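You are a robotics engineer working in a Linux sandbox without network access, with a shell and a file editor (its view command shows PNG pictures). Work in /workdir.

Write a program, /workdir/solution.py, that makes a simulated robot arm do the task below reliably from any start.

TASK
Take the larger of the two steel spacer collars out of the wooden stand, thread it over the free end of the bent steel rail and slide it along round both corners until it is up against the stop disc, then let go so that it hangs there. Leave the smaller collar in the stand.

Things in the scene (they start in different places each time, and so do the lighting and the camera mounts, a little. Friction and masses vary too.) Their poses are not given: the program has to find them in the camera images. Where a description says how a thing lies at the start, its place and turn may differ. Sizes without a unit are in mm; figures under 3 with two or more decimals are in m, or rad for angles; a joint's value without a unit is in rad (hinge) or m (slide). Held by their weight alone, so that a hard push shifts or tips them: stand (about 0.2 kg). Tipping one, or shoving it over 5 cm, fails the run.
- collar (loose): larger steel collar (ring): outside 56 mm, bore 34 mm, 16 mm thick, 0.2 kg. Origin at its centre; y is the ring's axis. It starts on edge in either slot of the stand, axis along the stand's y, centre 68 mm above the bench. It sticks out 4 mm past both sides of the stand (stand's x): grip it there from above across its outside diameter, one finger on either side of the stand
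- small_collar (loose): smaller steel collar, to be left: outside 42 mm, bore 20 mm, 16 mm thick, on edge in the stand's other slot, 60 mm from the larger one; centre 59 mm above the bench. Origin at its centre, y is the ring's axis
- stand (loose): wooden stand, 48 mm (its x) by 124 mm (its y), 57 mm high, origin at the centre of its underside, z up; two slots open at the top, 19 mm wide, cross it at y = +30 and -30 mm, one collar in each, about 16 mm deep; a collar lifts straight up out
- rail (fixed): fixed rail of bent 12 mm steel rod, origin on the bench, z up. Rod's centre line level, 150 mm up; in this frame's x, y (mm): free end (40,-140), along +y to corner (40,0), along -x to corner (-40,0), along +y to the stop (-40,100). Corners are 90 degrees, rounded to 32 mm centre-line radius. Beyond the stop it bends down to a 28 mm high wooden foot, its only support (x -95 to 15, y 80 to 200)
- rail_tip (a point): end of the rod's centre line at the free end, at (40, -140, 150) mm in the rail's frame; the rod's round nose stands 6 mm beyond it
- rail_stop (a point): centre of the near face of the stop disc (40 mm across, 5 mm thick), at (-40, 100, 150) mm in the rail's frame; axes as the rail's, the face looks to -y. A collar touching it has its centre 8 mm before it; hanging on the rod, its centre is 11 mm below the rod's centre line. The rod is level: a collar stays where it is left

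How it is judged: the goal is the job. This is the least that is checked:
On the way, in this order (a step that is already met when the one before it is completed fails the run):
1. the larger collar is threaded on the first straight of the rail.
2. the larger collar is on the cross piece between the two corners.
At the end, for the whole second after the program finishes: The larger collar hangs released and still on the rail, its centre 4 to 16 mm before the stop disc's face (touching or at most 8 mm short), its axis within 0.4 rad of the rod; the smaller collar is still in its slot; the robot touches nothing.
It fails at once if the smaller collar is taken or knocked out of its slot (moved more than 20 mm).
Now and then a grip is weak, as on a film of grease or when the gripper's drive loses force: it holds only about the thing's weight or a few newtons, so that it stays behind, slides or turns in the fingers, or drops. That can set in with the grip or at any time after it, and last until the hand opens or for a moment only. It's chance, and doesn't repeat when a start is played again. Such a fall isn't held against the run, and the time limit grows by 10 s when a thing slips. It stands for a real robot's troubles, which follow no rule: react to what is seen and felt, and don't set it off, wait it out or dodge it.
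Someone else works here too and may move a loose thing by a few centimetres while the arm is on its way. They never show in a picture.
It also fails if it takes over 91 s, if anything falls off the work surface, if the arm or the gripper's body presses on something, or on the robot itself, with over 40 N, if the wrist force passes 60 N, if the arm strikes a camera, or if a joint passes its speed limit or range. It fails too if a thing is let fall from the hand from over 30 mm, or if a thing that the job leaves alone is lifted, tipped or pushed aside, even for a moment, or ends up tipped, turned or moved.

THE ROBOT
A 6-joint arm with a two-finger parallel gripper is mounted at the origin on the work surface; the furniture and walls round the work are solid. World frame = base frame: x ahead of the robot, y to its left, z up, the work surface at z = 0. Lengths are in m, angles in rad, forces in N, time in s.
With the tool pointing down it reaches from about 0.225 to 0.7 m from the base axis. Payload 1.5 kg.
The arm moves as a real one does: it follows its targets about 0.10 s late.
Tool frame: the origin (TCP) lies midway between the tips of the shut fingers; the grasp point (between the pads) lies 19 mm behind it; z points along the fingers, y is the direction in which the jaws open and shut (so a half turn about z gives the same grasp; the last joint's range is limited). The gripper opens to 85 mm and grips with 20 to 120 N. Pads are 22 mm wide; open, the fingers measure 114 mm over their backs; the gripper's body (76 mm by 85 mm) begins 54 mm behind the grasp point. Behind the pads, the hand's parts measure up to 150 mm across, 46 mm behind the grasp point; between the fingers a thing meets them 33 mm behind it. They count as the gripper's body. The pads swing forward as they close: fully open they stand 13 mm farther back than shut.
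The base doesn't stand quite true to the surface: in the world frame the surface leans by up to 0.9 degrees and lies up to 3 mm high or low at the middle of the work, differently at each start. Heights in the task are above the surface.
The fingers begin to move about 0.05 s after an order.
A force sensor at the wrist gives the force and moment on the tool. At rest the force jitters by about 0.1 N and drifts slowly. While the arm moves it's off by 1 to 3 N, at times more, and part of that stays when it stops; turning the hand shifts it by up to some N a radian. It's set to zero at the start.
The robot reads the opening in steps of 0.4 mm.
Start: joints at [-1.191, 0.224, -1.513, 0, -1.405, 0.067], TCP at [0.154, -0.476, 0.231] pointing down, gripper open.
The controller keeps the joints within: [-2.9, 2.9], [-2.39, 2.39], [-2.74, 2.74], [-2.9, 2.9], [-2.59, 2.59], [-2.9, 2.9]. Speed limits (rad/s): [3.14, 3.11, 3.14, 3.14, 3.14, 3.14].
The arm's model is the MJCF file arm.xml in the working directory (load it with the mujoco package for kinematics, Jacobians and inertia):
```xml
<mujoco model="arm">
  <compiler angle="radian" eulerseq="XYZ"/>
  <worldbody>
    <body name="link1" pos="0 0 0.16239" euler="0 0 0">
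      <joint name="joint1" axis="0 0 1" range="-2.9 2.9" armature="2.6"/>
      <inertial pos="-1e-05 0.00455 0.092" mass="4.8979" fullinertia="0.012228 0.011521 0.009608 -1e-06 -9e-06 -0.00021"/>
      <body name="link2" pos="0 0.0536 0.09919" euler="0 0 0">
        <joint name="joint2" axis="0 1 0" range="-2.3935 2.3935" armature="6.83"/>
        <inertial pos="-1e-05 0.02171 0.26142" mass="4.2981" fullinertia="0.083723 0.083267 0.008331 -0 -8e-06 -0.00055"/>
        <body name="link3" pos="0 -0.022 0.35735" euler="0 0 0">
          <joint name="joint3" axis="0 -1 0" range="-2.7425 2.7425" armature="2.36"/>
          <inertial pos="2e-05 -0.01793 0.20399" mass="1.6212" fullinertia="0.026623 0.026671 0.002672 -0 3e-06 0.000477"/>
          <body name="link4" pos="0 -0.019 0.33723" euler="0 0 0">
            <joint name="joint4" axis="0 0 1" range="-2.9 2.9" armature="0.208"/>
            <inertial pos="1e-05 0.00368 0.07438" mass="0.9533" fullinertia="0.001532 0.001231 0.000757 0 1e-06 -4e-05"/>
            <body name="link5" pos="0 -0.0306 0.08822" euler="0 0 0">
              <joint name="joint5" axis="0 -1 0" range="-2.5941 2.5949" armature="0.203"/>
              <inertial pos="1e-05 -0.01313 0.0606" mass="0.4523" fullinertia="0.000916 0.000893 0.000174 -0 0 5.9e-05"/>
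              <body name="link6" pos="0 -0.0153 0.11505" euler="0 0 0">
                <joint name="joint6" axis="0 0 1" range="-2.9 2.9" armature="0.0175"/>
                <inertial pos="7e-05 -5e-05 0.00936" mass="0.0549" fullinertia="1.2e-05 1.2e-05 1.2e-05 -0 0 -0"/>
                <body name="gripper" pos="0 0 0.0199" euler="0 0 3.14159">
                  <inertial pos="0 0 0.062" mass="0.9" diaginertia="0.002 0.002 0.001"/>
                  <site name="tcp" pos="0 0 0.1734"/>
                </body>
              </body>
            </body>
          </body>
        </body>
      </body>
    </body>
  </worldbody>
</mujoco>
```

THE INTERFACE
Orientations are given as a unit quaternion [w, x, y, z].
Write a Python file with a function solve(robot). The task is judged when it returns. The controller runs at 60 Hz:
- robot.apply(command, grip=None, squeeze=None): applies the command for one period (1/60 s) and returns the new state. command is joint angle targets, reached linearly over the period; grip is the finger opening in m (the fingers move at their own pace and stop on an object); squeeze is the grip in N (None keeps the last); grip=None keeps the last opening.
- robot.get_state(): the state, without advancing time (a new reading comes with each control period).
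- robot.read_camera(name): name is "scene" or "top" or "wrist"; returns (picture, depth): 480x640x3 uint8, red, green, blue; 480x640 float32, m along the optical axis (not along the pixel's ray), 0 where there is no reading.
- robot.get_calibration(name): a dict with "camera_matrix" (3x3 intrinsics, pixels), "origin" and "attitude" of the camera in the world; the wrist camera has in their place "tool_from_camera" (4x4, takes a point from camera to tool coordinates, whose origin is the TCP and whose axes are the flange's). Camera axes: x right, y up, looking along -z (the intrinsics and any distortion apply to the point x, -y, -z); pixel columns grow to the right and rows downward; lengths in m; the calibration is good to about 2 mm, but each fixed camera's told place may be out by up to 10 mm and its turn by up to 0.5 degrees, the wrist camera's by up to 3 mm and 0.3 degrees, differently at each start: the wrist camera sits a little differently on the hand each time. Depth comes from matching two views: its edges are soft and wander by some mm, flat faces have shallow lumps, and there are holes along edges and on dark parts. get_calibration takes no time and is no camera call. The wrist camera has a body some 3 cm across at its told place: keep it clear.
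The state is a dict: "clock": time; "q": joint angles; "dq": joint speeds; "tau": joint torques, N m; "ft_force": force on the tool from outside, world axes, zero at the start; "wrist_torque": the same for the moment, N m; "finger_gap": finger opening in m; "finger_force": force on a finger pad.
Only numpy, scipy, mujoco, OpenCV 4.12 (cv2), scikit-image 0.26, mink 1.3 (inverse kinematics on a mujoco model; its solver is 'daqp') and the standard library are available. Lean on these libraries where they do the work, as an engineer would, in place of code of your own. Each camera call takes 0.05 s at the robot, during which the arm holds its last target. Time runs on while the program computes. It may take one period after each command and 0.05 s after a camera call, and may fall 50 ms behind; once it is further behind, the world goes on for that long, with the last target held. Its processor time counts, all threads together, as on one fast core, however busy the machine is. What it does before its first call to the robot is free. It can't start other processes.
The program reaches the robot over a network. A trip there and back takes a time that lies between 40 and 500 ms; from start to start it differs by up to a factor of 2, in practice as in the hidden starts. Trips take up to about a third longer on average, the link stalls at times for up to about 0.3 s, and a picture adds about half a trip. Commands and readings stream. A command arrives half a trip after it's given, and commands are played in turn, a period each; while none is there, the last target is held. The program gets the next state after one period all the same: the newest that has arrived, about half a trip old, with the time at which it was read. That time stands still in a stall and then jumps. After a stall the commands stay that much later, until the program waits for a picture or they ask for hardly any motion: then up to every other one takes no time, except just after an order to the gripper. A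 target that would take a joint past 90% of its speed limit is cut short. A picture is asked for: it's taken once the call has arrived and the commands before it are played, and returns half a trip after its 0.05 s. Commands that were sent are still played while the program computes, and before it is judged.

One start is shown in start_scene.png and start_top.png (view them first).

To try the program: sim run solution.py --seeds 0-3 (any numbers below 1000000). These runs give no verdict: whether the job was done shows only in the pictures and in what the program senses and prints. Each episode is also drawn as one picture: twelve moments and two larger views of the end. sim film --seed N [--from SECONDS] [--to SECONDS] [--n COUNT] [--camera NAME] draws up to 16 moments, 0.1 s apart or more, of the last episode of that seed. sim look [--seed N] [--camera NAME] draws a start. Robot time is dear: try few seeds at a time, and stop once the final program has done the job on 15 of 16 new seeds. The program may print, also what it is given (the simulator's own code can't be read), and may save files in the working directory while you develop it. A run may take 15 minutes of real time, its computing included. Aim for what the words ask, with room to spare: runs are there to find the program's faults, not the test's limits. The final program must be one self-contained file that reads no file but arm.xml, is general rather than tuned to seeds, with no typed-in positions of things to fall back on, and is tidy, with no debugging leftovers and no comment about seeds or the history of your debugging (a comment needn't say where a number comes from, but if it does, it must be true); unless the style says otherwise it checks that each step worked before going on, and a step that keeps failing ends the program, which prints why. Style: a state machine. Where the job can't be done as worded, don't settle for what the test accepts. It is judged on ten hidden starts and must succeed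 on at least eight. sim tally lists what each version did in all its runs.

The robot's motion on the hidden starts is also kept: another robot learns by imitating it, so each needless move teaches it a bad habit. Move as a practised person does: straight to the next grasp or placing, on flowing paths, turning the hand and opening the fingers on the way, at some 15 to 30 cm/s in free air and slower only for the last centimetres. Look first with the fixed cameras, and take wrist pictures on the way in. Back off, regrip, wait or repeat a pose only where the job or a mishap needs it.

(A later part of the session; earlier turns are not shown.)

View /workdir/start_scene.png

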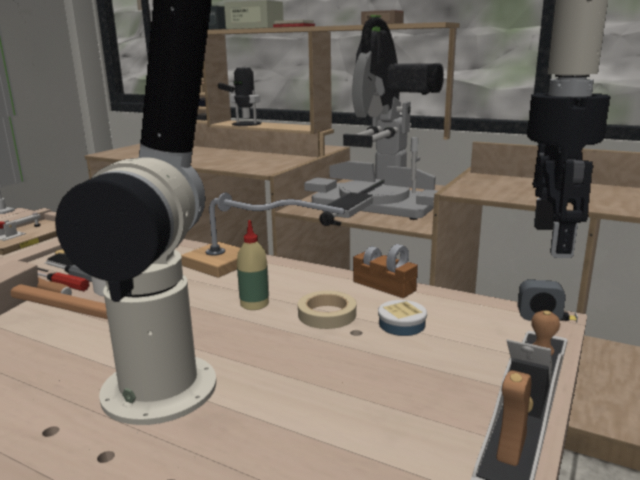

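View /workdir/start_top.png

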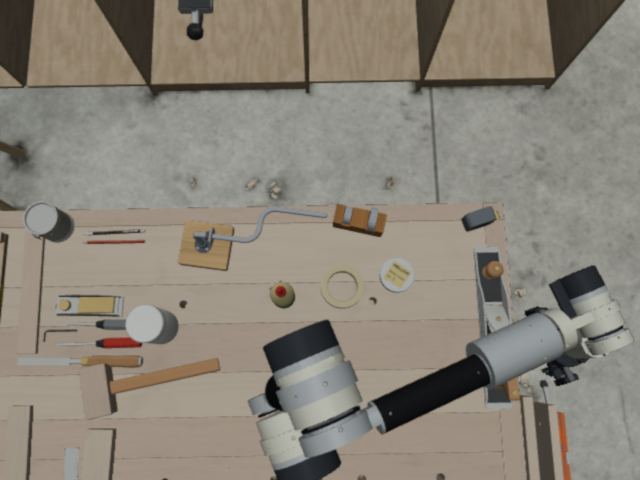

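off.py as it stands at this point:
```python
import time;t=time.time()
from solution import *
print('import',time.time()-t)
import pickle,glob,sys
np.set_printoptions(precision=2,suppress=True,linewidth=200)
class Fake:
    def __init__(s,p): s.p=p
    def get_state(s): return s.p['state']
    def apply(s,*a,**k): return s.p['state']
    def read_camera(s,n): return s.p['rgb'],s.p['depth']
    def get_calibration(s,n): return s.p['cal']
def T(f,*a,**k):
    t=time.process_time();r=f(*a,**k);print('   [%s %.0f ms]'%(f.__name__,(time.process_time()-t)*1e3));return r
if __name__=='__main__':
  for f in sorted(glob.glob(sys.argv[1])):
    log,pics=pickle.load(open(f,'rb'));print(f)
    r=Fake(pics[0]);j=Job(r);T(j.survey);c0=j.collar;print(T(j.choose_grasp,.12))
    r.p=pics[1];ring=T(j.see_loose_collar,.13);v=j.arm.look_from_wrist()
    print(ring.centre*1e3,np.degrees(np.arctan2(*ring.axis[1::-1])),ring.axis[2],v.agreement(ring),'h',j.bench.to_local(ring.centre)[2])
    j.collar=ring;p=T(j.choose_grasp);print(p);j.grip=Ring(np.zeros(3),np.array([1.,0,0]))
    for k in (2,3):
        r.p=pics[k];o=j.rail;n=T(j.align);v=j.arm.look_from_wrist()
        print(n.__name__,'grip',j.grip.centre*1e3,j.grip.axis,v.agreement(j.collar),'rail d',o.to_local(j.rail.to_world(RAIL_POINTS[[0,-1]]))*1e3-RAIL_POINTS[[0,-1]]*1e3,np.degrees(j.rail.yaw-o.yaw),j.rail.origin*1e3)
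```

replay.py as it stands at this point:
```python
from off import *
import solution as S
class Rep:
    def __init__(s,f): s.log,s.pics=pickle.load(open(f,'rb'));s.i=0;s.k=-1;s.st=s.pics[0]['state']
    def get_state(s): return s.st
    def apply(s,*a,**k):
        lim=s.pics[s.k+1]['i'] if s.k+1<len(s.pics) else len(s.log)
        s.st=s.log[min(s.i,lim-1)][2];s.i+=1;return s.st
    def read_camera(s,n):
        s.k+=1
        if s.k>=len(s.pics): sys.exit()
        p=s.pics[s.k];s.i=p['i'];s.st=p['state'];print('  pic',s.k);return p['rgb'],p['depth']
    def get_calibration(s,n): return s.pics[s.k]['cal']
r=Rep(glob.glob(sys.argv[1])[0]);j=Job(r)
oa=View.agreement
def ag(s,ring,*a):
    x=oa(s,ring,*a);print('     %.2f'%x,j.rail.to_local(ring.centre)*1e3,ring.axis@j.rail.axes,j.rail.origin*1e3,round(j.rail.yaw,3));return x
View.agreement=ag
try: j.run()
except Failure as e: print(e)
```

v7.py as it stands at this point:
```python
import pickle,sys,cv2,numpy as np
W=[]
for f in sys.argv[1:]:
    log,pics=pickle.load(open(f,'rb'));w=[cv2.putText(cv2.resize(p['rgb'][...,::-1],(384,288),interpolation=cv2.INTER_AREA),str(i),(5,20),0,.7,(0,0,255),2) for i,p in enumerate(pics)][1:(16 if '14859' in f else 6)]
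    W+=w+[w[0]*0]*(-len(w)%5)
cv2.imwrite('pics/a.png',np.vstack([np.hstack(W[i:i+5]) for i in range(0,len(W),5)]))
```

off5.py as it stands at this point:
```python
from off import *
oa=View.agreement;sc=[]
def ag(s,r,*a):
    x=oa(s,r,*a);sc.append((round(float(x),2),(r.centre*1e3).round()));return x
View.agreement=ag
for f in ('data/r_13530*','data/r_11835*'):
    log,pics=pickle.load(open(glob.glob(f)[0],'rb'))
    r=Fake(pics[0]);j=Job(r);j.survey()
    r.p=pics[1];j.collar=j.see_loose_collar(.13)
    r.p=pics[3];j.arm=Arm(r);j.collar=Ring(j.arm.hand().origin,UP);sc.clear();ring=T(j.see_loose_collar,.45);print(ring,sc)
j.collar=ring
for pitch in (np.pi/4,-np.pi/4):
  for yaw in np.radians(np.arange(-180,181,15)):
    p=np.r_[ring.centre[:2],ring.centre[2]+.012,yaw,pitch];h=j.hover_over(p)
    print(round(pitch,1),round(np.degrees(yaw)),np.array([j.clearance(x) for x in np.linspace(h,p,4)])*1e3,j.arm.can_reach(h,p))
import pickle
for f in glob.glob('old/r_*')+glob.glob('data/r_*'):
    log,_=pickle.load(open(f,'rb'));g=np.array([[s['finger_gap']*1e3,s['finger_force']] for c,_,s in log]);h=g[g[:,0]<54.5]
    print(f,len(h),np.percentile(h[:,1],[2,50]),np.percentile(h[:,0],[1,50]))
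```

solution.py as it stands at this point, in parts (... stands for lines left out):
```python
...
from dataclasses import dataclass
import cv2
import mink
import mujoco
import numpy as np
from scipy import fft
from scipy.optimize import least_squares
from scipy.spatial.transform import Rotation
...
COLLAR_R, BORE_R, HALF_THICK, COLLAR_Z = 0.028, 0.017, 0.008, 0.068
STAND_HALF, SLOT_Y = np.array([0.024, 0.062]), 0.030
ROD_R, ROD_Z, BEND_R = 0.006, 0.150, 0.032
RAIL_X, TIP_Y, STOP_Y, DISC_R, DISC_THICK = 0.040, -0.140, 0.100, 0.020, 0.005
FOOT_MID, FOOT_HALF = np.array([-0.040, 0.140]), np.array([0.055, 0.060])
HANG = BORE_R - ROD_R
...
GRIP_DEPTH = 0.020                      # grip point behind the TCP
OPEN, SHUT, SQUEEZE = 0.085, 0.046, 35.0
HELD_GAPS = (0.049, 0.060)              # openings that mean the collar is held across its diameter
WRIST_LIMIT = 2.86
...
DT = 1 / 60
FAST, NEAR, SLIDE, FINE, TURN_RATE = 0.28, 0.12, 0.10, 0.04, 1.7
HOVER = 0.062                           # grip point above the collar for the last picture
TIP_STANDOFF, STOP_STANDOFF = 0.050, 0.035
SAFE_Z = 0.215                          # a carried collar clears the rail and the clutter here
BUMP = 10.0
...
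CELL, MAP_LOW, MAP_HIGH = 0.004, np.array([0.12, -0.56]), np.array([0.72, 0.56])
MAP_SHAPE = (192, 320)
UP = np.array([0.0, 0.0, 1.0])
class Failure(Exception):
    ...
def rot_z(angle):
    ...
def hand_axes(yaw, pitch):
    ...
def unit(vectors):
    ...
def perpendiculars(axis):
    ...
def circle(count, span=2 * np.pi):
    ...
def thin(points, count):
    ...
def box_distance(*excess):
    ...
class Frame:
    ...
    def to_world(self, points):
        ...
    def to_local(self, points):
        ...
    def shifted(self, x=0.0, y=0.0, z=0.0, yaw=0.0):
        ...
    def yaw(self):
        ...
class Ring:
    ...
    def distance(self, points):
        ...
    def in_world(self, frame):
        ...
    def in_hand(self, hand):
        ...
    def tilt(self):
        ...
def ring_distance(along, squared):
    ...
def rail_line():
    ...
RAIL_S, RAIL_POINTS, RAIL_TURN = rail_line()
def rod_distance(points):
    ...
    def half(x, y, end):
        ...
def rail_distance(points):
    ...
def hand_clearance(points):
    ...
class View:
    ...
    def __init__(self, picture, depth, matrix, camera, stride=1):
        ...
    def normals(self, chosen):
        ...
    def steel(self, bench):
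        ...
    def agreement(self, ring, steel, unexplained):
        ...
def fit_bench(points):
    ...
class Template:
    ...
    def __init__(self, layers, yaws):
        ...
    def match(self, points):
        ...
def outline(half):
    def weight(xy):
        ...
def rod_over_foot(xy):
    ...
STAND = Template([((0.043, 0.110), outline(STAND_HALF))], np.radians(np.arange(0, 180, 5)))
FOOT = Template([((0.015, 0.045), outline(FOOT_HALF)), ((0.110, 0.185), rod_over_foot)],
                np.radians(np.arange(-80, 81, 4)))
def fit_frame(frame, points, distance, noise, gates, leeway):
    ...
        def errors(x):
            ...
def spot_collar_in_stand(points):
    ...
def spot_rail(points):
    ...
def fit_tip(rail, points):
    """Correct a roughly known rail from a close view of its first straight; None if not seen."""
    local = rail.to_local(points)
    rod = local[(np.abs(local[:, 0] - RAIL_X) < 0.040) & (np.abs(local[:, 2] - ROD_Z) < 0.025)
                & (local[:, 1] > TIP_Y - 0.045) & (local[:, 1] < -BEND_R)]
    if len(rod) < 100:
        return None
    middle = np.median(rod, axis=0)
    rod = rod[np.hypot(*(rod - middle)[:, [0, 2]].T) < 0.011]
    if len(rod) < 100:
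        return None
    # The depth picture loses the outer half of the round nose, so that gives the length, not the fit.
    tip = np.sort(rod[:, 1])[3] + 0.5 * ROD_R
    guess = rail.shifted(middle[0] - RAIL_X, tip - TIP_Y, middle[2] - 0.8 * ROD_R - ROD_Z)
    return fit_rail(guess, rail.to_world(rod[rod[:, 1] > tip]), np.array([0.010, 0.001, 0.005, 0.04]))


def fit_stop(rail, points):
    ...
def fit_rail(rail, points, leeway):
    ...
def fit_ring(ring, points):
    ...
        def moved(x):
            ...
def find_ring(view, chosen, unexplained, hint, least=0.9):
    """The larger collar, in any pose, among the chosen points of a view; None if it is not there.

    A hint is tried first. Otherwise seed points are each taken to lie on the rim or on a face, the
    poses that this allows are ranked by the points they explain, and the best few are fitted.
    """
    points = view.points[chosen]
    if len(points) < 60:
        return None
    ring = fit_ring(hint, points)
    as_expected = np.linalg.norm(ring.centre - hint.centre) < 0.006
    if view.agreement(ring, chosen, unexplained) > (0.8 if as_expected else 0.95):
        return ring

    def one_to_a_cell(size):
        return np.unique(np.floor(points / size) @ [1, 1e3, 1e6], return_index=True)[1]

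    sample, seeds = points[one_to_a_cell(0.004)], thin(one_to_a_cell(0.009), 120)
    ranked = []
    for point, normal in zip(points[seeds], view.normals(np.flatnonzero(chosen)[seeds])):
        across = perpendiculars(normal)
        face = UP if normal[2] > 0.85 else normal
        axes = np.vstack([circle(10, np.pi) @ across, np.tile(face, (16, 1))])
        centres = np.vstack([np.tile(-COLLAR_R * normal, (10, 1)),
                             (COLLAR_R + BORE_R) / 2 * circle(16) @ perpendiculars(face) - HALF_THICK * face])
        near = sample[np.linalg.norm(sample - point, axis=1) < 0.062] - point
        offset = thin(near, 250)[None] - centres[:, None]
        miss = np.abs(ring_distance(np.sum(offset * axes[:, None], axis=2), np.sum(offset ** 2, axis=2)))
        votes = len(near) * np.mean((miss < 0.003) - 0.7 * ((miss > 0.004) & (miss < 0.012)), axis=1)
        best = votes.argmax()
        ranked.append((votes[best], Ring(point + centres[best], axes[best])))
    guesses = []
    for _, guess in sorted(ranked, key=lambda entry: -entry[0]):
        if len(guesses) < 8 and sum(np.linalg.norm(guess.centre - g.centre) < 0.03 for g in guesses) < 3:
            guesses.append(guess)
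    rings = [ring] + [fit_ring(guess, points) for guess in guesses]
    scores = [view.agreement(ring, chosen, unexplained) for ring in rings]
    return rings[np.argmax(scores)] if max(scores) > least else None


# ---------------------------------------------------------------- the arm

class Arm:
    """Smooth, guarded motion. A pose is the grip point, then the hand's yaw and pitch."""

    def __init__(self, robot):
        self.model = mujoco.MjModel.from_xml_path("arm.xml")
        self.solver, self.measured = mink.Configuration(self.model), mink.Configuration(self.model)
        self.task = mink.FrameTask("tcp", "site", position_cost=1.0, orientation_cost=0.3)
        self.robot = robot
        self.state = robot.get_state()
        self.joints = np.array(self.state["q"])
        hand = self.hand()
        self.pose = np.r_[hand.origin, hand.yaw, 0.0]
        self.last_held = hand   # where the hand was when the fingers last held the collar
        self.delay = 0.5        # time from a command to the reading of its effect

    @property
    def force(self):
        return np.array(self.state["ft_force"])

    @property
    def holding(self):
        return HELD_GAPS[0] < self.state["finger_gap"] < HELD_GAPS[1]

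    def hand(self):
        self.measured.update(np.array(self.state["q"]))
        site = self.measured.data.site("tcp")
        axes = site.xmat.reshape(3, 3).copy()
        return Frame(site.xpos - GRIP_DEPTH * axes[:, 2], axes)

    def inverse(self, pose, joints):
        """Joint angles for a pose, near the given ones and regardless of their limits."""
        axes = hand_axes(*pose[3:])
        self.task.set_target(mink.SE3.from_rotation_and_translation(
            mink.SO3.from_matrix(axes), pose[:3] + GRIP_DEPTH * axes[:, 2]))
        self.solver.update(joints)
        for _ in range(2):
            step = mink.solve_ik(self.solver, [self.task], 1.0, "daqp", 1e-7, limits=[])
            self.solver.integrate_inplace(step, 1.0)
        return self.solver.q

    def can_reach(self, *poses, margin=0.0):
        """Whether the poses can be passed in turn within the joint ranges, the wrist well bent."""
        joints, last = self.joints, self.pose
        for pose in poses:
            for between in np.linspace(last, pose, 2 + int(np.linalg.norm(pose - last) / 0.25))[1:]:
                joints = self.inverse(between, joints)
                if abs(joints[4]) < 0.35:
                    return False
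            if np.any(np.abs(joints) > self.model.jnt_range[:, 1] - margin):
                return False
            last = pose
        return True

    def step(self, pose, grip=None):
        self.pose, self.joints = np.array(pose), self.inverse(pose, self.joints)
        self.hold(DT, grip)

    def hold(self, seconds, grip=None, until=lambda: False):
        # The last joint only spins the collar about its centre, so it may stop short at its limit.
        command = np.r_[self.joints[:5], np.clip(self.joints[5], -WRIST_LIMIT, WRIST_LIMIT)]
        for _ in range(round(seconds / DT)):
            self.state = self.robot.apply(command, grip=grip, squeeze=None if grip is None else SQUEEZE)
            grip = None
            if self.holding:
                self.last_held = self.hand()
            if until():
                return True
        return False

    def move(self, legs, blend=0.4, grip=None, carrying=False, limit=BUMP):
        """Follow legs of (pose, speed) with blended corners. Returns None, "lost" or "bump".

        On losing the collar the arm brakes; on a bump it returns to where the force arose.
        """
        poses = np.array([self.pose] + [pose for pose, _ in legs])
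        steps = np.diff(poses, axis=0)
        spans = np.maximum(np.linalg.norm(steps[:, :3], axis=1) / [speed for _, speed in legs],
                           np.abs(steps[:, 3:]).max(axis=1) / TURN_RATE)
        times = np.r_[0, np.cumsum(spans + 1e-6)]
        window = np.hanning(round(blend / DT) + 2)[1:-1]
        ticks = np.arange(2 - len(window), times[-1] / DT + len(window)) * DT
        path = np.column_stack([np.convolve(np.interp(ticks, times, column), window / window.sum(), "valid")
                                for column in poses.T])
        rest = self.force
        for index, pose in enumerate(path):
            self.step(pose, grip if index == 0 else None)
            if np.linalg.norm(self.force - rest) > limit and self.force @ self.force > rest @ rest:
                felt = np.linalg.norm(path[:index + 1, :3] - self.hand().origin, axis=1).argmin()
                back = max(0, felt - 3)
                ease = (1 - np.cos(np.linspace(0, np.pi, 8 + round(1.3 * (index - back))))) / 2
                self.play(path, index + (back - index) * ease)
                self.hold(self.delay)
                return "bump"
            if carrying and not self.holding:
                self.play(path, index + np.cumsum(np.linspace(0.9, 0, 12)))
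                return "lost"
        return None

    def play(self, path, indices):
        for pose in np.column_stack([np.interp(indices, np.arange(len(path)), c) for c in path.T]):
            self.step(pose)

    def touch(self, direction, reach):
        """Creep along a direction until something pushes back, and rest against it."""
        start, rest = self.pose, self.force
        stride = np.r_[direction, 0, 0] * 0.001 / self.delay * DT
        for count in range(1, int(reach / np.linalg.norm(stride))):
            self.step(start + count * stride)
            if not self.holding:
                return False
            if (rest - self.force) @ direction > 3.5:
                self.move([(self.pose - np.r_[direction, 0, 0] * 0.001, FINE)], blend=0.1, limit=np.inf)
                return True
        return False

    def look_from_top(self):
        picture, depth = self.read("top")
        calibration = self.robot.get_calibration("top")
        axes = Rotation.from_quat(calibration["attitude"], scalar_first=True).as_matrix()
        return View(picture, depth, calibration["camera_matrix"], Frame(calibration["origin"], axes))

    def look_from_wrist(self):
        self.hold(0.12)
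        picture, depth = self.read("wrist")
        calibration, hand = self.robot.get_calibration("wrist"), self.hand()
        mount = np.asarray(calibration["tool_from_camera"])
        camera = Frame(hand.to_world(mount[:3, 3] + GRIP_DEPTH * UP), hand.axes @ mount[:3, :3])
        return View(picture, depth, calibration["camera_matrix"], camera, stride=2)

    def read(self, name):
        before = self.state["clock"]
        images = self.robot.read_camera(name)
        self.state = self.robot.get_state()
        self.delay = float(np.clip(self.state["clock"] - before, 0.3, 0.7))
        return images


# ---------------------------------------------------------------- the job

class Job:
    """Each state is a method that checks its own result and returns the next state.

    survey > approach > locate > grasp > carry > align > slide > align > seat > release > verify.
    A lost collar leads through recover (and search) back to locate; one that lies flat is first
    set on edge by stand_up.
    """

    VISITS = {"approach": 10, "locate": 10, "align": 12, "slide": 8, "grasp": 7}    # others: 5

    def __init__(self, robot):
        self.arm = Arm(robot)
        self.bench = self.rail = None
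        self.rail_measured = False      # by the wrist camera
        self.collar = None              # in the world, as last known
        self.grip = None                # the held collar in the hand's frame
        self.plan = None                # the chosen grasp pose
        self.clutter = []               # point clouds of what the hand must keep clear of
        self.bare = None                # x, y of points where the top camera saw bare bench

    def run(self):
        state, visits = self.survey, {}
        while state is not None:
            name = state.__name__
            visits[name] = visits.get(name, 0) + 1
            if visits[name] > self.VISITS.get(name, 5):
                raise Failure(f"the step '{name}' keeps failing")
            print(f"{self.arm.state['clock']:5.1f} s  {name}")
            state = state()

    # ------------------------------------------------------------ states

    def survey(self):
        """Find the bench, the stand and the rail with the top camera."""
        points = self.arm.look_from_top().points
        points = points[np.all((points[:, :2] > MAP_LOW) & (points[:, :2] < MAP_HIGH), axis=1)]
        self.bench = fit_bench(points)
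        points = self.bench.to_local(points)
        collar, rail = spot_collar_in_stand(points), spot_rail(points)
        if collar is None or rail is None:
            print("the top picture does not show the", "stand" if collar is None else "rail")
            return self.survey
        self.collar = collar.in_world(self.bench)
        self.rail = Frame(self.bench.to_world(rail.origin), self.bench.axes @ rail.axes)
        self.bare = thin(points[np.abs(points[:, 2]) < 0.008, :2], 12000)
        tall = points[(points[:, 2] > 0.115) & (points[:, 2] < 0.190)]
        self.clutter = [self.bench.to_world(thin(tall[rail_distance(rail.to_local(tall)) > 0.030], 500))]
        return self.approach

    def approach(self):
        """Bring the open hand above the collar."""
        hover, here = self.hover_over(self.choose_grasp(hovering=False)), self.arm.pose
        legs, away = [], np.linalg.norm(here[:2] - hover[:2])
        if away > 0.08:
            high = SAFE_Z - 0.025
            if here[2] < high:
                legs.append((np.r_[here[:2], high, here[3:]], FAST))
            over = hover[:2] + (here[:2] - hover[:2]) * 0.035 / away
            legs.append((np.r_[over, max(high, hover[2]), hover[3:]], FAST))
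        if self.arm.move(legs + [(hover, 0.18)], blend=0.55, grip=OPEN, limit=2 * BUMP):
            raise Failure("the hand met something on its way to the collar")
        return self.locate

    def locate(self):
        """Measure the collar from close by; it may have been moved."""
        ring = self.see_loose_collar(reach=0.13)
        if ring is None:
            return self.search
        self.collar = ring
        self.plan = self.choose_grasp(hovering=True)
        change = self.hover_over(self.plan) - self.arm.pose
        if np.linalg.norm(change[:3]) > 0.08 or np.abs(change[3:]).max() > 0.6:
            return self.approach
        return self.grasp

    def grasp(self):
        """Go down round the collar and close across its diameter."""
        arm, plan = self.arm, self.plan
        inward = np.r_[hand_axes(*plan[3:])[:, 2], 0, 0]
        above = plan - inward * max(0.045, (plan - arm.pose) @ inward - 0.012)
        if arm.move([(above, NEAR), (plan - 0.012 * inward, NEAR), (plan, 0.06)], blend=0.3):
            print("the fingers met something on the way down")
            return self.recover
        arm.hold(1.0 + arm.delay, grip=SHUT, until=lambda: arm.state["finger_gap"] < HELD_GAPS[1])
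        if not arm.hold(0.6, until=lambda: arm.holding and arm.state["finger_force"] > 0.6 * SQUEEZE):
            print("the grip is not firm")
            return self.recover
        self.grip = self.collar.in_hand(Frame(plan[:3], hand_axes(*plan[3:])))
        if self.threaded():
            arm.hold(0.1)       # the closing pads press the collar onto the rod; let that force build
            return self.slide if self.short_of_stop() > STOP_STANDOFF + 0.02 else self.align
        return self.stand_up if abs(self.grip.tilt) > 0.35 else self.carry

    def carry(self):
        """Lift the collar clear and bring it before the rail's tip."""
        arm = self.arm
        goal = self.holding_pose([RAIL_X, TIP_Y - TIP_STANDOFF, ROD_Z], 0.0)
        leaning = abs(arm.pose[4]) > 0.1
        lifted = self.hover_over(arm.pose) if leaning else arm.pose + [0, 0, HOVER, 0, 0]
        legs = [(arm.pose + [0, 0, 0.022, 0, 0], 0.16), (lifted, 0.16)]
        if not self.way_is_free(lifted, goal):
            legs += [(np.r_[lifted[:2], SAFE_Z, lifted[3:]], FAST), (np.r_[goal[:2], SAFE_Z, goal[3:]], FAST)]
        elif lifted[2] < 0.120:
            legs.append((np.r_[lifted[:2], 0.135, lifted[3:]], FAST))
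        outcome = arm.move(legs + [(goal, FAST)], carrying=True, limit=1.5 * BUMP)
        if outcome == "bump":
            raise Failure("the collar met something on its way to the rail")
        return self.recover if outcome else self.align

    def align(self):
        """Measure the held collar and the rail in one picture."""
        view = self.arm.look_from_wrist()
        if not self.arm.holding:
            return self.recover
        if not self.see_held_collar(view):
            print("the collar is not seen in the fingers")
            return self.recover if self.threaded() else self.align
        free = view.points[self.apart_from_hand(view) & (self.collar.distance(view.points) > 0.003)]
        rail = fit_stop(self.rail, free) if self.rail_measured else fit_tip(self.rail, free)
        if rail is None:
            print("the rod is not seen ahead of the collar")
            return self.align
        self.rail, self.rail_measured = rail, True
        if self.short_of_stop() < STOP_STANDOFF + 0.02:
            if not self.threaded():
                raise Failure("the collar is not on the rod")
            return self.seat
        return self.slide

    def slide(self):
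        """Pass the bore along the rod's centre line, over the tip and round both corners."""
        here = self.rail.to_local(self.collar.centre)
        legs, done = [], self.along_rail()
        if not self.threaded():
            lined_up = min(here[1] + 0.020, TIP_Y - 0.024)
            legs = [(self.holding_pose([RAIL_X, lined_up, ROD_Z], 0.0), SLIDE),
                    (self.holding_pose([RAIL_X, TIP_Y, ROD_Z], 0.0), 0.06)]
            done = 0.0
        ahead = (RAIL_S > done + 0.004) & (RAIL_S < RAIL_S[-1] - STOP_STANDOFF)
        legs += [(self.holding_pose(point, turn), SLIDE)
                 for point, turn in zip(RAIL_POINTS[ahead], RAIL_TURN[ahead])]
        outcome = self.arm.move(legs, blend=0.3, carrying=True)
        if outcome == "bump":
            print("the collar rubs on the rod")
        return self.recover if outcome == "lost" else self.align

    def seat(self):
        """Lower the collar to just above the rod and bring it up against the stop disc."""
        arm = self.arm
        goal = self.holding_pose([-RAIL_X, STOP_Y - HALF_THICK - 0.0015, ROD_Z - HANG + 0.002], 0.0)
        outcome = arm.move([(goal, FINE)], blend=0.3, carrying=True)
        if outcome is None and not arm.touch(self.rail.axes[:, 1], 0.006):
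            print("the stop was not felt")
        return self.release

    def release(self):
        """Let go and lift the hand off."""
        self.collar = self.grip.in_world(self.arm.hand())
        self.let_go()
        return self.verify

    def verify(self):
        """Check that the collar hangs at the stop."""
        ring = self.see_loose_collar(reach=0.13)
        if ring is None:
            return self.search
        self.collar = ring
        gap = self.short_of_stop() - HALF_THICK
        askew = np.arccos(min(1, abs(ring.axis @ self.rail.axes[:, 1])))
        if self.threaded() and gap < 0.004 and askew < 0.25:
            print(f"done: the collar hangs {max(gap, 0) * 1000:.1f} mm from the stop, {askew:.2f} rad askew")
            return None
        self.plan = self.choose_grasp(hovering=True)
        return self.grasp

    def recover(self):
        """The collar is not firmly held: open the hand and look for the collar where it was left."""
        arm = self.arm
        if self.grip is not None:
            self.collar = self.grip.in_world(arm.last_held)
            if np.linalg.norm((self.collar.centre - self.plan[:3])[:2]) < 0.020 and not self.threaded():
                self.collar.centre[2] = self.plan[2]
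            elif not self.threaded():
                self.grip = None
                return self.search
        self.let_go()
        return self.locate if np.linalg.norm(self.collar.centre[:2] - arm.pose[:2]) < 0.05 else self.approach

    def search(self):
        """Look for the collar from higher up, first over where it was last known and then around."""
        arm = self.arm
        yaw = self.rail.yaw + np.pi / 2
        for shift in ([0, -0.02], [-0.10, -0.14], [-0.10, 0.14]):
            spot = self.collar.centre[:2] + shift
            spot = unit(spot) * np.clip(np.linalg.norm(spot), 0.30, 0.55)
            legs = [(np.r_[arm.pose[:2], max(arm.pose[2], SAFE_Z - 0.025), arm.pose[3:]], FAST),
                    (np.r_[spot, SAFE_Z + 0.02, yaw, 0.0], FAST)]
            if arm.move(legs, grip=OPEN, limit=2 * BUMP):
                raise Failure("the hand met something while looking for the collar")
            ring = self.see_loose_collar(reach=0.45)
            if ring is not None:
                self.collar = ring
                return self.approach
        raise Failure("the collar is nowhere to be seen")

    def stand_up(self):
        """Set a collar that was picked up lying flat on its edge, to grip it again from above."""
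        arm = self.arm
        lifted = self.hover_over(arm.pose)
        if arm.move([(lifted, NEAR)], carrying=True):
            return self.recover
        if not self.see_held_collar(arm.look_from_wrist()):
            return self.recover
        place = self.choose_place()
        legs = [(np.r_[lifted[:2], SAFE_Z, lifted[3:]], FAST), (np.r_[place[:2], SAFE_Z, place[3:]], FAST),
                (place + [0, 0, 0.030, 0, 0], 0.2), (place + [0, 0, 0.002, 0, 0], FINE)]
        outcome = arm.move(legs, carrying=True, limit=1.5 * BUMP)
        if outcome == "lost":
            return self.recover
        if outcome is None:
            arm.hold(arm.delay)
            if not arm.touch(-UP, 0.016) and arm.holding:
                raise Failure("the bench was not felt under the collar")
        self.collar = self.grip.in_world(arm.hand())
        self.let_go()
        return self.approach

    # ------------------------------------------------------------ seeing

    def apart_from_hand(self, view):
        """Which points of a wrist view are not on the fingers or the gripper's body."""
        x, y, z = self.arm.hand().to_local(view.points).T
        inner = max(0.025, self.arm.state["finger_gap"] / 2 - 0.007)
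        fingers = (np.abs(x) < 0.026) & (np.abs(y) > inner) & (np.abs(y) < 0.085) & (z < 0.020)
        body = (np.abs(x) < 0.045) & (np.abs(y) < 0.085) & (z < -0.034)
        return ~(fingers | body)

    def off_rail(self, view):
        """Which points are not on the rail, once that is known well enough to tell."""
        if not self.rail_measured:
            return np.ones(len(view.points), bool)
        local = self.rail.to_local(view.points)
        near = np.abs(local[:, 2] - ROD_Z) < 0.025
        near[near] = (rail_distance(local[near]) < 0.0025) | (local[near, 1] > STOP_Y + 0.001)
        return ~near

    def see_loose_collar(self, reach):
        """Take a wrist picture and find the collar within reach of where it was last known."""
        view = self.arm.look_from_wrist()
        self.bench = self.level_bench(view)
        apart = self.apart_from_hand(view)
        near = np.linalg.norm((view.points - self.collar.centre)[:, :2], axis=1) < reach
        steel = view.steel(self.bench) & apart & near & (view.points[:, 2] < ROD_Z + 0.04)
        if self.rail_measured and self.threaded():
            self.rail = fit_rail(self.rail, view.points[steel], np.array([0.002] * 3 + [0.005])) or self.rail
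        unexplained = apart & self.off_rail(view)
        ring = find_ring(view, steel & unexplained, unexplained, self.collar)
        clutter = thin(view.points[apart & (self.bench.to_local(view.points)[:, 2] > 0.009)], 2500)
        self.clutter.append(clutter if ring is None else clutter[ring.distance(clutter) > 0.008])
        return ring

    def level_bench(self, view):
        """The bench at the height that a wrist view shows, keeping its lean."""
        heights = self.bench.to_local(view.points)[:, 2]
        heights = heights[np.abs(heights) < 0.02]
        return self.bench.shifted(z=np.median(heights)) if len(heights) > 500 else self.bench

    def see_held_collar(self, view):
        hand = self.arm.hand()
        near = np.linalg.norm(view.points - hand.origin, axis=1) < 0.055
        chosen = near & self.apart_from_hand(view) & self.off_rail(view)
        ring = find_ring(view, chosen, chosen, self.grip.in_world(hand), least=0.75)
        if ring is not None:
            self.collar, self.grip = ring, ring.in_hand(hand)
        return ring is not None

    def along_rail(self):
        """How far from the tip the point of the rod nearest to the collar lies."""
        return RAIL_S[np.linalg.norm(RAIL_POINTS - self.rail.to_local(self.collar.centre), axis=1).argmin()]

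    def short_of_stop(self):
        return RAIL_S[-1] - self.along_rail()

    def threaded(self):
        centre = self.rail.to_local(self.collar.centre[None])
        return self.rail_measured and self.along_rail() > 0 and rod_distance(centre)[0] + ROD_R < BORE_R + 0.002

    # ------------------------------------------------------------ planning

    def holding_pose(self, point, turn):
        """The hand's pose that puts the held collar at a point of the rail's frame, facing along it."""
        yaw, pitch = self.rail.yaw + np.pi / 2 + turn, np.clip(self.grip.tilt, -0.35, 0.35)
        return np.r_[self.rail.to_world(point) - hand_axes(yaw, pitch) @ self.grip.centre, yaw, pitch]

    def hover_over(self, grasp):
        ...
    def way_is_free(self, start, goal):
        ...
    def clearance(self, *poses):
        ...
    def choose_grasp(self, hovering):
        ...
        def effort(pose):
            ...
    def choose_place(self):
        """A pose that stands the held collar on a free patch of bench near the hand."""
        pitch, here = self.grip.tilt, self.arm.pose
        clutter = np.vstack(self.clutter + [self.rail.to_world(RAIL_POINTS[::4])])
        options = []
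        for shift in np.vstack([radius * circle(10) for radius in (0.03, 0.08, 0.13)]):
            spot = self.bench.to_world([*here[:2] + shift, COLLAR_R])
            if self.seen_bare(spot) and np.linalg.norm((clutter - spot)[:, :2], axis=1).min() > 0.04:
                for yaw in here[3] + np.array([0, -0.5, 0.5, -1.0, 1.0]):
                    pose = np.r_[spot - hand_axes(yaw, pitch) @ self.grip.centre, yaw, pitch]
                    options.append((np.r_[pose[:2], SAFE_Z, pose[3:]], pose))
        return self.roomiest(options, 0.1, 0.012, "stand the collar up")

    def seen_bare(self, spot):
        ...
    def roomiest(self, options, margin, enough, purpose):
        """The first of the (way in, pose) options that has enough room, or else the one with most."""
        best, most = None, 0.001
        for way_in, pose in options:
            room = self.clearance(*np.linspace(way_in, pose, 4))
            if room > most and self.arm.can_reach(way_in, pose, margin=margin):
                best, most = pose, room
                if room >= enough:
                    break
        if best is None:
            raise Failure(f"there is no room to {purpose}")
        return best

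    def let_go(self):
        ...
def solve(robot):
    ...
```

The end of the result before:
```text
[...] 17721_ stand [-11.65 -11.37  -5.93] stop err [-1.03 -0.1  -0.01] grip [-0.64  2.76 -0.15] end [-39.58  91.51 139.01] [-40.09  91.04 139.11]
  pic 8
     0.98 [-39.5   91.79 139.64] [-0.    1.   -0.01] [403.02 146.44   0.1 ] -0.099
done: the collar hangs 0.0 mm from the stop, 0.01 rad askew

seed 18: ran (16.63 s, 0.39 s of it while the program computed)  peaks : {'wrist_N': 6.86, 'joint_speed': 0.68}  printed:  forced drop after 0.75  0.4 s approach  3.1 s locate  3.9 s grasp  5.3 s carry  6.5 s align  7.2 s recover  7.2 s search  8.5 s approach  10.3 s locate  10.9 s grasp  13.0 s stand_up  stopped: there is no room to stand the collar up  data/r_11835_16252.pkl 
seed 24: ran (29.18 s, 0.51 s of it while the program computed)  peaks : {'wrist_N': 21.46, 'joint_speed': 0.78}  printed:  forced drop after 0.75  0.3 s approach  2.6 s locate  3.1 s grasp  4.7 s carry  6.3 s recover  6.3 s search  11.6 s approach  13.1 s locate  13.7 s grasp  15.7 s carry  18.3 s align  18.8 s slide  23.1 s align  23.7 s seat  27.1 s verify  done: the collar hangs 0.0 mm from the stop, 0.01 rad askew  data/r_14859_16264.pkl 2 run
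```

```bash
cd /workdir; cat > off6.py <<'E'
from off import *
def edges(pic,view,rail):
    K=pic['cal']['camera_matrix'];cam=view.camera
    im=cv2.GaussianBlur(pic['rgb'].astype(np.float32),(0,0),1.0)
    g=np.linalg.norm(cv2.Sobel(im,-1,1,0),axis=2)**.5
    ys=np.arange(.006,.10,.002);best=(-1,)
    eye=rail.to_local(cam.origin)-[RAIL_X,0,ROD_Z];side=unit(np.array([eye[2],0,-eye[0]]))*ROD_R
    q=cam.to_local(rail.to_world(np.column_stack([0*ys+RAIL_X,TIP_Y+ys,0*ys+ROD_Z])));ys=ys[K[1,2]+K[0,0]*q[:,1]/q[:,2]>2]
    d=np.arange(-.0025,.00251,.0001);a,b=np.meshgrid(d,d,indexing='ij');t=(ys-ys[0])/(ys[-1]-ys[0])
    X=a[...,None]*(1-t)+b[...,None]*t;sc=0
    for s in(-1,1):
        P=np.stack([X+RAIL_X,0*X+TIP_Y+ys,0*X+ROD_Z],-1)+s*side
        q=cam.to_local(rail.to_world(P.reshape(-1,len(ys),3)))
        sc=sc+cv2.remap(g,(K[0,2]-K[0,0]*q[...,0]/q[...,2]).astype('f4'),(K[1,2]+K[0,0]*q[...,1]/q[...,2]).astype('f4'),cv2.INTER_LINEAR).mean(1)
    i=sc.argmax();return rail.yaw-(b.flat[i]-a.flat[i])/(ys[-1]-ys[0]),a.flat[i],b.flat[i],ys[-1]
E=[];seen=set()
for f in sorted(glob.glob('old/r_*')):
    log,pics=pickle.load(open(f,'rb'))
    if len(pics) not in (4,5) and '_151' not in f and '15266' not in f or f[6:11] in seen: continue
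    r=Fake(pics[0]);j=Job(r);j.survey();top=j.rail
    r.p=pics[1];j.collar=j.see_loose_collar(.13)
    j.grip=Ring(np.zeros(3),np.array([1.,0,0]))
    r.p=pics[2];j.align();o=j.rail
    if not j.rail_measured: continue
    seen.add(f[6:11]);e=edges(pics[2],j.arm.look_from_wrist(),o)
    r.p=pics[3];j.align();d=o.to_local(j.rail.to_world(RAIL_POINTS[-1]))-RAIL_POINTS[-1]
    true=o.yaw-d[0]/.21
    E.append(np.r_[np.degrees(np.array([top.yaw,o.yaw,e[0]])-true),d*1e3,np.array(e[1:])*1e3,o.origin[0]*1e3]);print(f[6:12],E[-1])
print(np.mean(E,0),np.std(E,0))
E
OMP_NUM_THREADS=1 python off6.py
```

```text
import 1.0536913871765137
11642_ [  0.97  -0.1   -0.92  -0.36   1.6   -0.18  -0.4    0.4   62.   416.16]
12036_ [ -3.6   -1.49  -0.32  -5.46  -3.86   0.69   0.4   -0.7   60.   464.54]
12938_ [  0.05  -0.39  -0.73  -1.42  -0.55  -0.37  -0.3    0.1   72.   450.41]
12986_ [  1.44  -0.43  -0.92  -1.57   1.45  -0.3   -0.6    0.1   88.   456.73]
13096_ [  0.09  -0.39  -0.84  -1.43  -0.08   0.58  -0.6   -0.1   70.   430.25]
13862_ [ -1.82  -1.11  -0.58  -4.07  -3.23  -0.18   0.1   -0.6   82.   498.65]
13938_ [  1.15  -0.09  -0.79  -0.34   0.29   0.61  -0.5    0.2   64.   443.73]
14032_ [  0.58  -0.09  -0.83  -0.32  -0.39   0.17  -0.5    0.2   60.   462.05]
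14514_ [ -0.82  -0.49  -0.96  -1.78   0.25   2.1   -0.3    0.2   66.   466.05]
14535_ [  0.54   0.09  -0.57   0.32  -0.03   2.01  -0.5    0.1   58.   464.63]
14652_ [  0.82  -0.36  -1.35  -1.34   0.48  -0.19  -0.7    0.3   64.   439.04]
14766_ [  0.59  -0.48  -0.78  -1.75  -1.29  -0.02  -0.3    0.1   82.   419.63]
14782_ [ -1.53  -1.07  -0.87  -3.93  -1.6    0.93  -0.    -0.2   64.   467.49]
15161_ [  0.34  -0.31  -0.88  -1.14   0.55  -1.23  -0.3    0.3   66.   446.53]
15266_ [ -1.42  -1.21  -0.94  -4.44  -2.59   0.58   0.1   -0.2   70.   494.69]
15782_ [  1.36   0.12  -0.62   0.44   0.86   1.74  -0.5    0.2   60.   407.3 ]
16029_ [  0.56   0.08  -0.49   0.29   0.12   1.41  -0.4    0.2   66.   443.4 ]
16388_ [ -0.11  -0.57  -0.74  -2.11  -0.16  -2.26  -0.2   -0.    76.   421.91]
16717_ [ -0.27  -0.35  -0.11  -1.29  -1.76   0.5    0.2   -0.1   78.   461.21]
16776_ [  0.42  -0.6   -1.04  -2.21  -0.88  -1.56  -0.4    0.1   72.   469.43]
17081_ [  1.11   0.04  -0.47   0.14  -0.67  -0.09  -0.4    0.2   74.   414.95]
17250_ [ -0.31  -0.69  -0.59  -2.54  -0.29   1.25  -0.    -0.1   62.   453.92]
17656_ [ -0.25  -0.42  -0.59  -1.54   0.51  -0.72  -0.2   -0.    72.   470.25]
17721_ [  1.14  -0.28  -0.75  -1.03  -0.1   -0.01  -0.4    0.2   80.   471.01]
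17892_ [ -0.98  -0.7   -0.34  -2.55  -2.8    1.11   0.1   -0.4   86.   477.7 ]
18292_ [  1.46  -0.15  -0.83  -0.54   0.3    0.34  -0.6    0.3   82.   466.41]
[  0.06  -0.44  -0.73  -1.61  -0.53   0.27  -0.28   0.03  70.62 453.  ] [ 1.17  0.41  0.25  1.49  1.36  1.02  0.28  0.27  8.68 23.39]
```

```bash
cd /workdir; python - <<'E'
s=open('solution.py').read()
def R(a,b):
    global s
    assert s.count(a)==1,a
    s=s.replace(a,b)
R("np.array([0.010, 0.001, 0.005, 0.04])","np.array([0.040, 0.001, 0.005, 0.15])")
R("np.abs(local[:, 0] - RAIL_X) < 0.040","np.abs(local[:, 0] - RAIL_X) < 0.050")
R("(0.03, 0.08, 0.13)]","(0.03, 0.08, 0.13, 0.19)]")
R("""            if self.seen_bare(spot) and np.linalg.norm((clutter - spot)[:, :2], axis=1).min() > 0.04:
                for yaw in here[3] + np.array([0, -0.5, 0.5, -1.0, 1.0]):
""","""            free = self.seen_bare(spot) and np.sum(np.linalg.norm((clutter - spot)[:, :2], axis=1) < 0.04) < 3
            if free and np.linalg.norm(spot[:2]) > 0.28:
                for yaw in here[3] + np.array([0, -0.5, 0.5, -1.0, 1.0, -1.6, 1.6, -2.2, 2.2]):
""")
R("""        for way_in, pose in options:
            room = self.clearance(*np.linspace(way_in, pose, 4))
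            if room > most and self.arm.can_reach(way_in, pose, margin=margin):
""","""        for way_in, pose in options:
            if self.clearance(pose) <= most:
                continue
            room = self.clearance(*np.linspace(way_in, pose, 4))
            if room > most and self.arm.can_reach(way_in, pose, margin=margin):
""")
open('solution.py','w').write(s)
E
OMP_NUM_THREADS=1 python off6.py | cut -c1-55 | tail -27; python replay.py 'data/r_11835*' | tail -4; python v7.py data/r_11835*
```

```text
11642_ [  1.02  -0.57  -0.88  -2.1    1.18  -0.18  -0.2
12036_ [ -3.7   -0.69  -0.37  -2.53  -3.22   0.66  -0. 
12938_ [  0.08  -0.56  -0.73  -2.07  -0.75  -0.36  -0.2
12986_ [  1.54  -0.84  -0.91  -3.08   1.04  -0.29  -0.3
13096_ [  0.12  -0.57  -0.75  -2.08  -0.25   0.58  -0.4
13862_ [ -1.9   -1.04  -0.66  -3.81  -3.08  -0.16  -0. 
13938_ [  1.2   -0.66  -0.76  -2.43  -0.21   0.61  -0.2
14032_ [  0.63  -0.46  -0.78  -1.67  -0.73   0.18  -0.3
14514_ [ -0.81  -0.37  -0.85  -1.36   0.34   2.13  -0.3
14535_ [  0.57  -0.19  -0.52  -0.68  -0.27   2.01  -0.4
14652_ [  0.93  -0.94  -1.13  -3.43  -0.08  -0.17  -0.3
14766_ [  0.67  -0.73  -0.58  -2.68  -1.46  -0.07  -0. 
14782_ [ -1.59  -1.01  -0.81  -3.69  -1.47   0.9   -0. 
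15161_ [  0.37  -0.59  -0.78  -2.15   0.32  -1.24  -0.1
15266_ [ -1.45  -1.18  -1.    -4.33  -2.57   0.69  -0. 
15782_ [  1.42  -0.51  -0.62  -1.87   0.33   1.73  -0.2
16029_ [  0.58  -0.16  -0.54  -0.59  -0.04   1.44  -0.3
16388_ [ -0.06  -0.68  -0.68  -2.5   -0.25  -2.16  -0.1
16717_ [ -0.26  -0.38  -0.15  -1.41  -1.79   0.5    0.2
16776_ [  0.52  -0.93  -0.93  -3.39  -1.25  -1.53  -0.1
17081_ [  1.16  -0.29  -0.37  -1.07  -0.95  -0.08  -0.1
17250_ [ -0.29  -0.89  -0.59  -3.27  -0.45   1.25   0.1
17656_ [ -0.24  -0.5   -0.5   -1.83   0.46  -0.72  -0.1
17721_ [  1.2   -0.65  -0.65  -2.37  -0.45  -0.01  -0.1
17892_ [ -0.99  -0.66  -0.45  -2.42  -2.77   1.11  -0. 
18292_ [  1.53  -0.67  -0.74  -2.45  -0.12   0.35  -0.2
[  0.09  -0.64  -0.68  -2.36  -0.71   0.28  -0.14  -0.1
 13.0 s  stand_up
  pic 5
     1.00 [ 118.33 -155.08  102.7 ] [ 0.02 -0.02 -1.  ] [459.44 156.73   1.15] -0.265
the bench was not felt under the collar
```

```bash
cd /workdir; python - <<'E'
s=open('solution.py').read()
def R(a,b):
    global s
    assert s.count(a)==1,a
    s=s.replace(a,b)
def B(a,b,new):
    global s
    i=s.index(a);j=s.index(b,i);s=s[:i]+new+s[j:]
B("        gap = self.short_of_stop() - HALF_THICK","        self.plan = self.choose_grasp","""        if self.hangs_at_stop():
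            return None
""")
R("""        self.collar = ring
        self.plan = self.choose_grasp(hovering=True)
        change""","""        self.collar = ring
        if self.hangs_at_stop():
            return None
        self.plan = self.choose_grasp(hovering=True)
        change""")
R("""    # ------------------------------------------------------------ planning
""","""    def hangs_at_stop(self):
        gap = STOP_Y - HALF_THICK - self.rail.to_local(self.collar.centre)[1]
        askew = np.arccos(min(1, abs(self.collar.axis @ self.rail.axes[:, 1])))
        if not (self.threaded() and gap < 0.004 and askew < 0.25):
            return False
        print(f"done: the collar hangs {max(gap, 0) * 1000:.1f} mm from the stop, {askew:.2f} rad askew")
        return True

    # ------------------------------------------------------------ planning
""")
open('solution.py','w').write(s)
E
cat > still.py <<'E'


_solve1=solve
def solve(robot):
    _solve1(robot)
    for _ in range(4): robot.read_camera('wrist')
E
mv data/r_* old/
f(){ grep -vE "drawn|s  (survey|release)" | tr -s ' ' | tr '\n' ' ' | sed 's/seed /\nseed /g;s/(forces[^)]*)//g'; }
(cat solution.py; echo "TIMES=[0.75]"; cat drop.py still.py rec.py) > td.py; sim run td.py --seeds 18 | f
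(cat solution.py; echo "TIMES=[0.12]"; cat drop.py still.py rec.py) > td.py; sim run td.py --seeds 26 | f
(cat solution.py; echo "TIMES=[2.4,4.9,5.6]"; cat drop.py still.py rec.py) > td.py; sim run td.py --seeds 27-28 | f
cat > st.py <<'E'
import pickle,glob,cv2,numpy as np
for f in glob.glob('data/r_*'):
    _,p=pickle.load(open(f,'rb'));I=[cv2.GaussianBlur(cv2.cvtColor(x['rgb'],cv2.COLOR_RGB2GRAY).astype('f4'),(0,0),1) for x in p[-5:]]
    def sh(a,b,sl):
        W=np.eye(2,3,dtype='f4');return cv2.findTransformECC(a[sl],b[sl],W,cv2.MOTION_TRANSLATION)[1][:,2]
    print(f,[round(x['state']['clock'],1) for x in p[-5:]],[np.round(sh(I[-1],i,np.s_[268:320,300:420])-sh(I[-1],i,np.s_[120:245,290:420]),2) for i in I[:-1]])
E
python st.py
```

```text

seed 18: stopped at 25.29 s: the force at the wrist passed 60 N (25.29 s, 0.28 s of it while the program computed)  peaks : {'wrist_N': 80.67, 'joint_speed': 0.92}  printed:  forced drop after 0.75  0.4 s approach  3.0 s locate  3.8 s grasp  5.3 s carry  6.5 s align  7.2 s recover  7.2 s search  8.5 s approach  10.3 s locate  10.9 s grasp  13.0 s stand_up  14.0 s recover  14.8 s locate  15.4 s grasp  17.0 s stand_up  18.0 s recover  18.7 s locate  19.3 s grasp  20.8 s stand_up  data/r_11835_16437.pkl 1 run 
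seed 26: ran (24.67 s, 0.31 s of it while the program computed)  peaks : {'wrist_N': 6.83, 'joint_speed': 0.57}  printed:  forced drop after 0.12  0.3 s approach  3.0 s locate  3.6 s grasp  5.3 s carry  6.3 s recover  7.1 s approach  8.5 s locate  9.1 s grasp  10.6 s carry  12.3 s align  13.0 s slide  17.2 s align  17.8 s seat  20.9 s verify  done: the collar hangs 1.1 mm from the stop, 0.04 rad askew  data/r_14238_16495.pkl 1 run 
seed 27: ran (22.99 s, 0.23 s of it while the program computed)  peaks : {'wrist_N': 11.91, 'joint_speed': 0.57}  printed:  forced drop after 4.9  0.2 s approach  2.6 s locate  3.1 s grasp  4.5 s carry  6.1 s align  6.5 s slide  10.7 s recover  11.8 s locate  12.3 s approach  13.3 s locate  13.8 s grasp  15.3 s slide  16.3 s align  16.7 s seat  20.0 s verify  done: the collar hangs 0.0 mm from the stop, 0.03 rad askew  data/r_13858_16547.pkl 
seed 28: ran (24.73 s, 0.24 s of it while the program computed)  peaks : {'wrist_N': 11.14, 'joint_speed': 0.57}  printed:  forced drop after 4.9  0.3 s approach  2.5 s locate  3.0 s grasp  4.6 s carry  6.6 s align  7.1 s slide  10.8 s recover  11.9 s locate  12.4 s approach  13.8 s locate  14.3 s grasp  15.8 s slide  17.6 s align  18.1 s seat  21.4 s verify  done: the collar hangs 0.3 mm from the stop, 0.01 rad askew  data/r_12220_16552.pkl 2 run data/r_14238_16495.pkl [21.4, 21.9, 22.3, 22.8, 23.2] [array([0.13, 0.83], dtype=float32), array([ 0.16, -0.11], dtype=float32), array([0.18, 0.21], dtype=float32), array([0.05, 0.24], dtype=float32)]
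data/r_13858_16547.pkl [20.5, 20.8, 21.0, 21.3, 21.6] [array([ 0.66, -0.32], dtype=float32), array([-0.33, -0.31], dtype=float32), array([-0.72, -0.03], dtype=float32), array([-0.22, -0.08], dtype=float32)]
Traceback (most recent call last):
  File "/workdir/st.py", line 6, in <module>
    print(f,[round(x['state']['clock'],1) for x in p[-5:]],[np.round(sh(I[-1],i,np.s_[268:320,300:420])-sh(I[-1],i,np.s_[120:245,290:420]),2) for i in I[:-1]])
                                                                     ~~^^^^^^^^^^^^^^^^^^^^^^^^^^^^^^^^
  File "/workdir/st.py", line 5, in sh
    W=np.eye(2,3,dtype='f4');return cv2.findTransformECC(a[sl],b[sl],W,cv2.MOTION_TRANSLATION)[1][:,2]
                                    ~~~~~~~~~~~~~~~~~~~~^^^^^^^^^^^^^^^^^^^^^^^^^^^^^^^^^^^^^^
cv2.error: OpenCV(4.12.0) /io/opencv/modules/video/src/ecc.cpp:589: error: (-7:Iterations do not converge) The algorithm stopped before its convergence. The correlation is going to be minimized. Images may be uncorrelated or non-overlapped in function 'findTransformECC'
```

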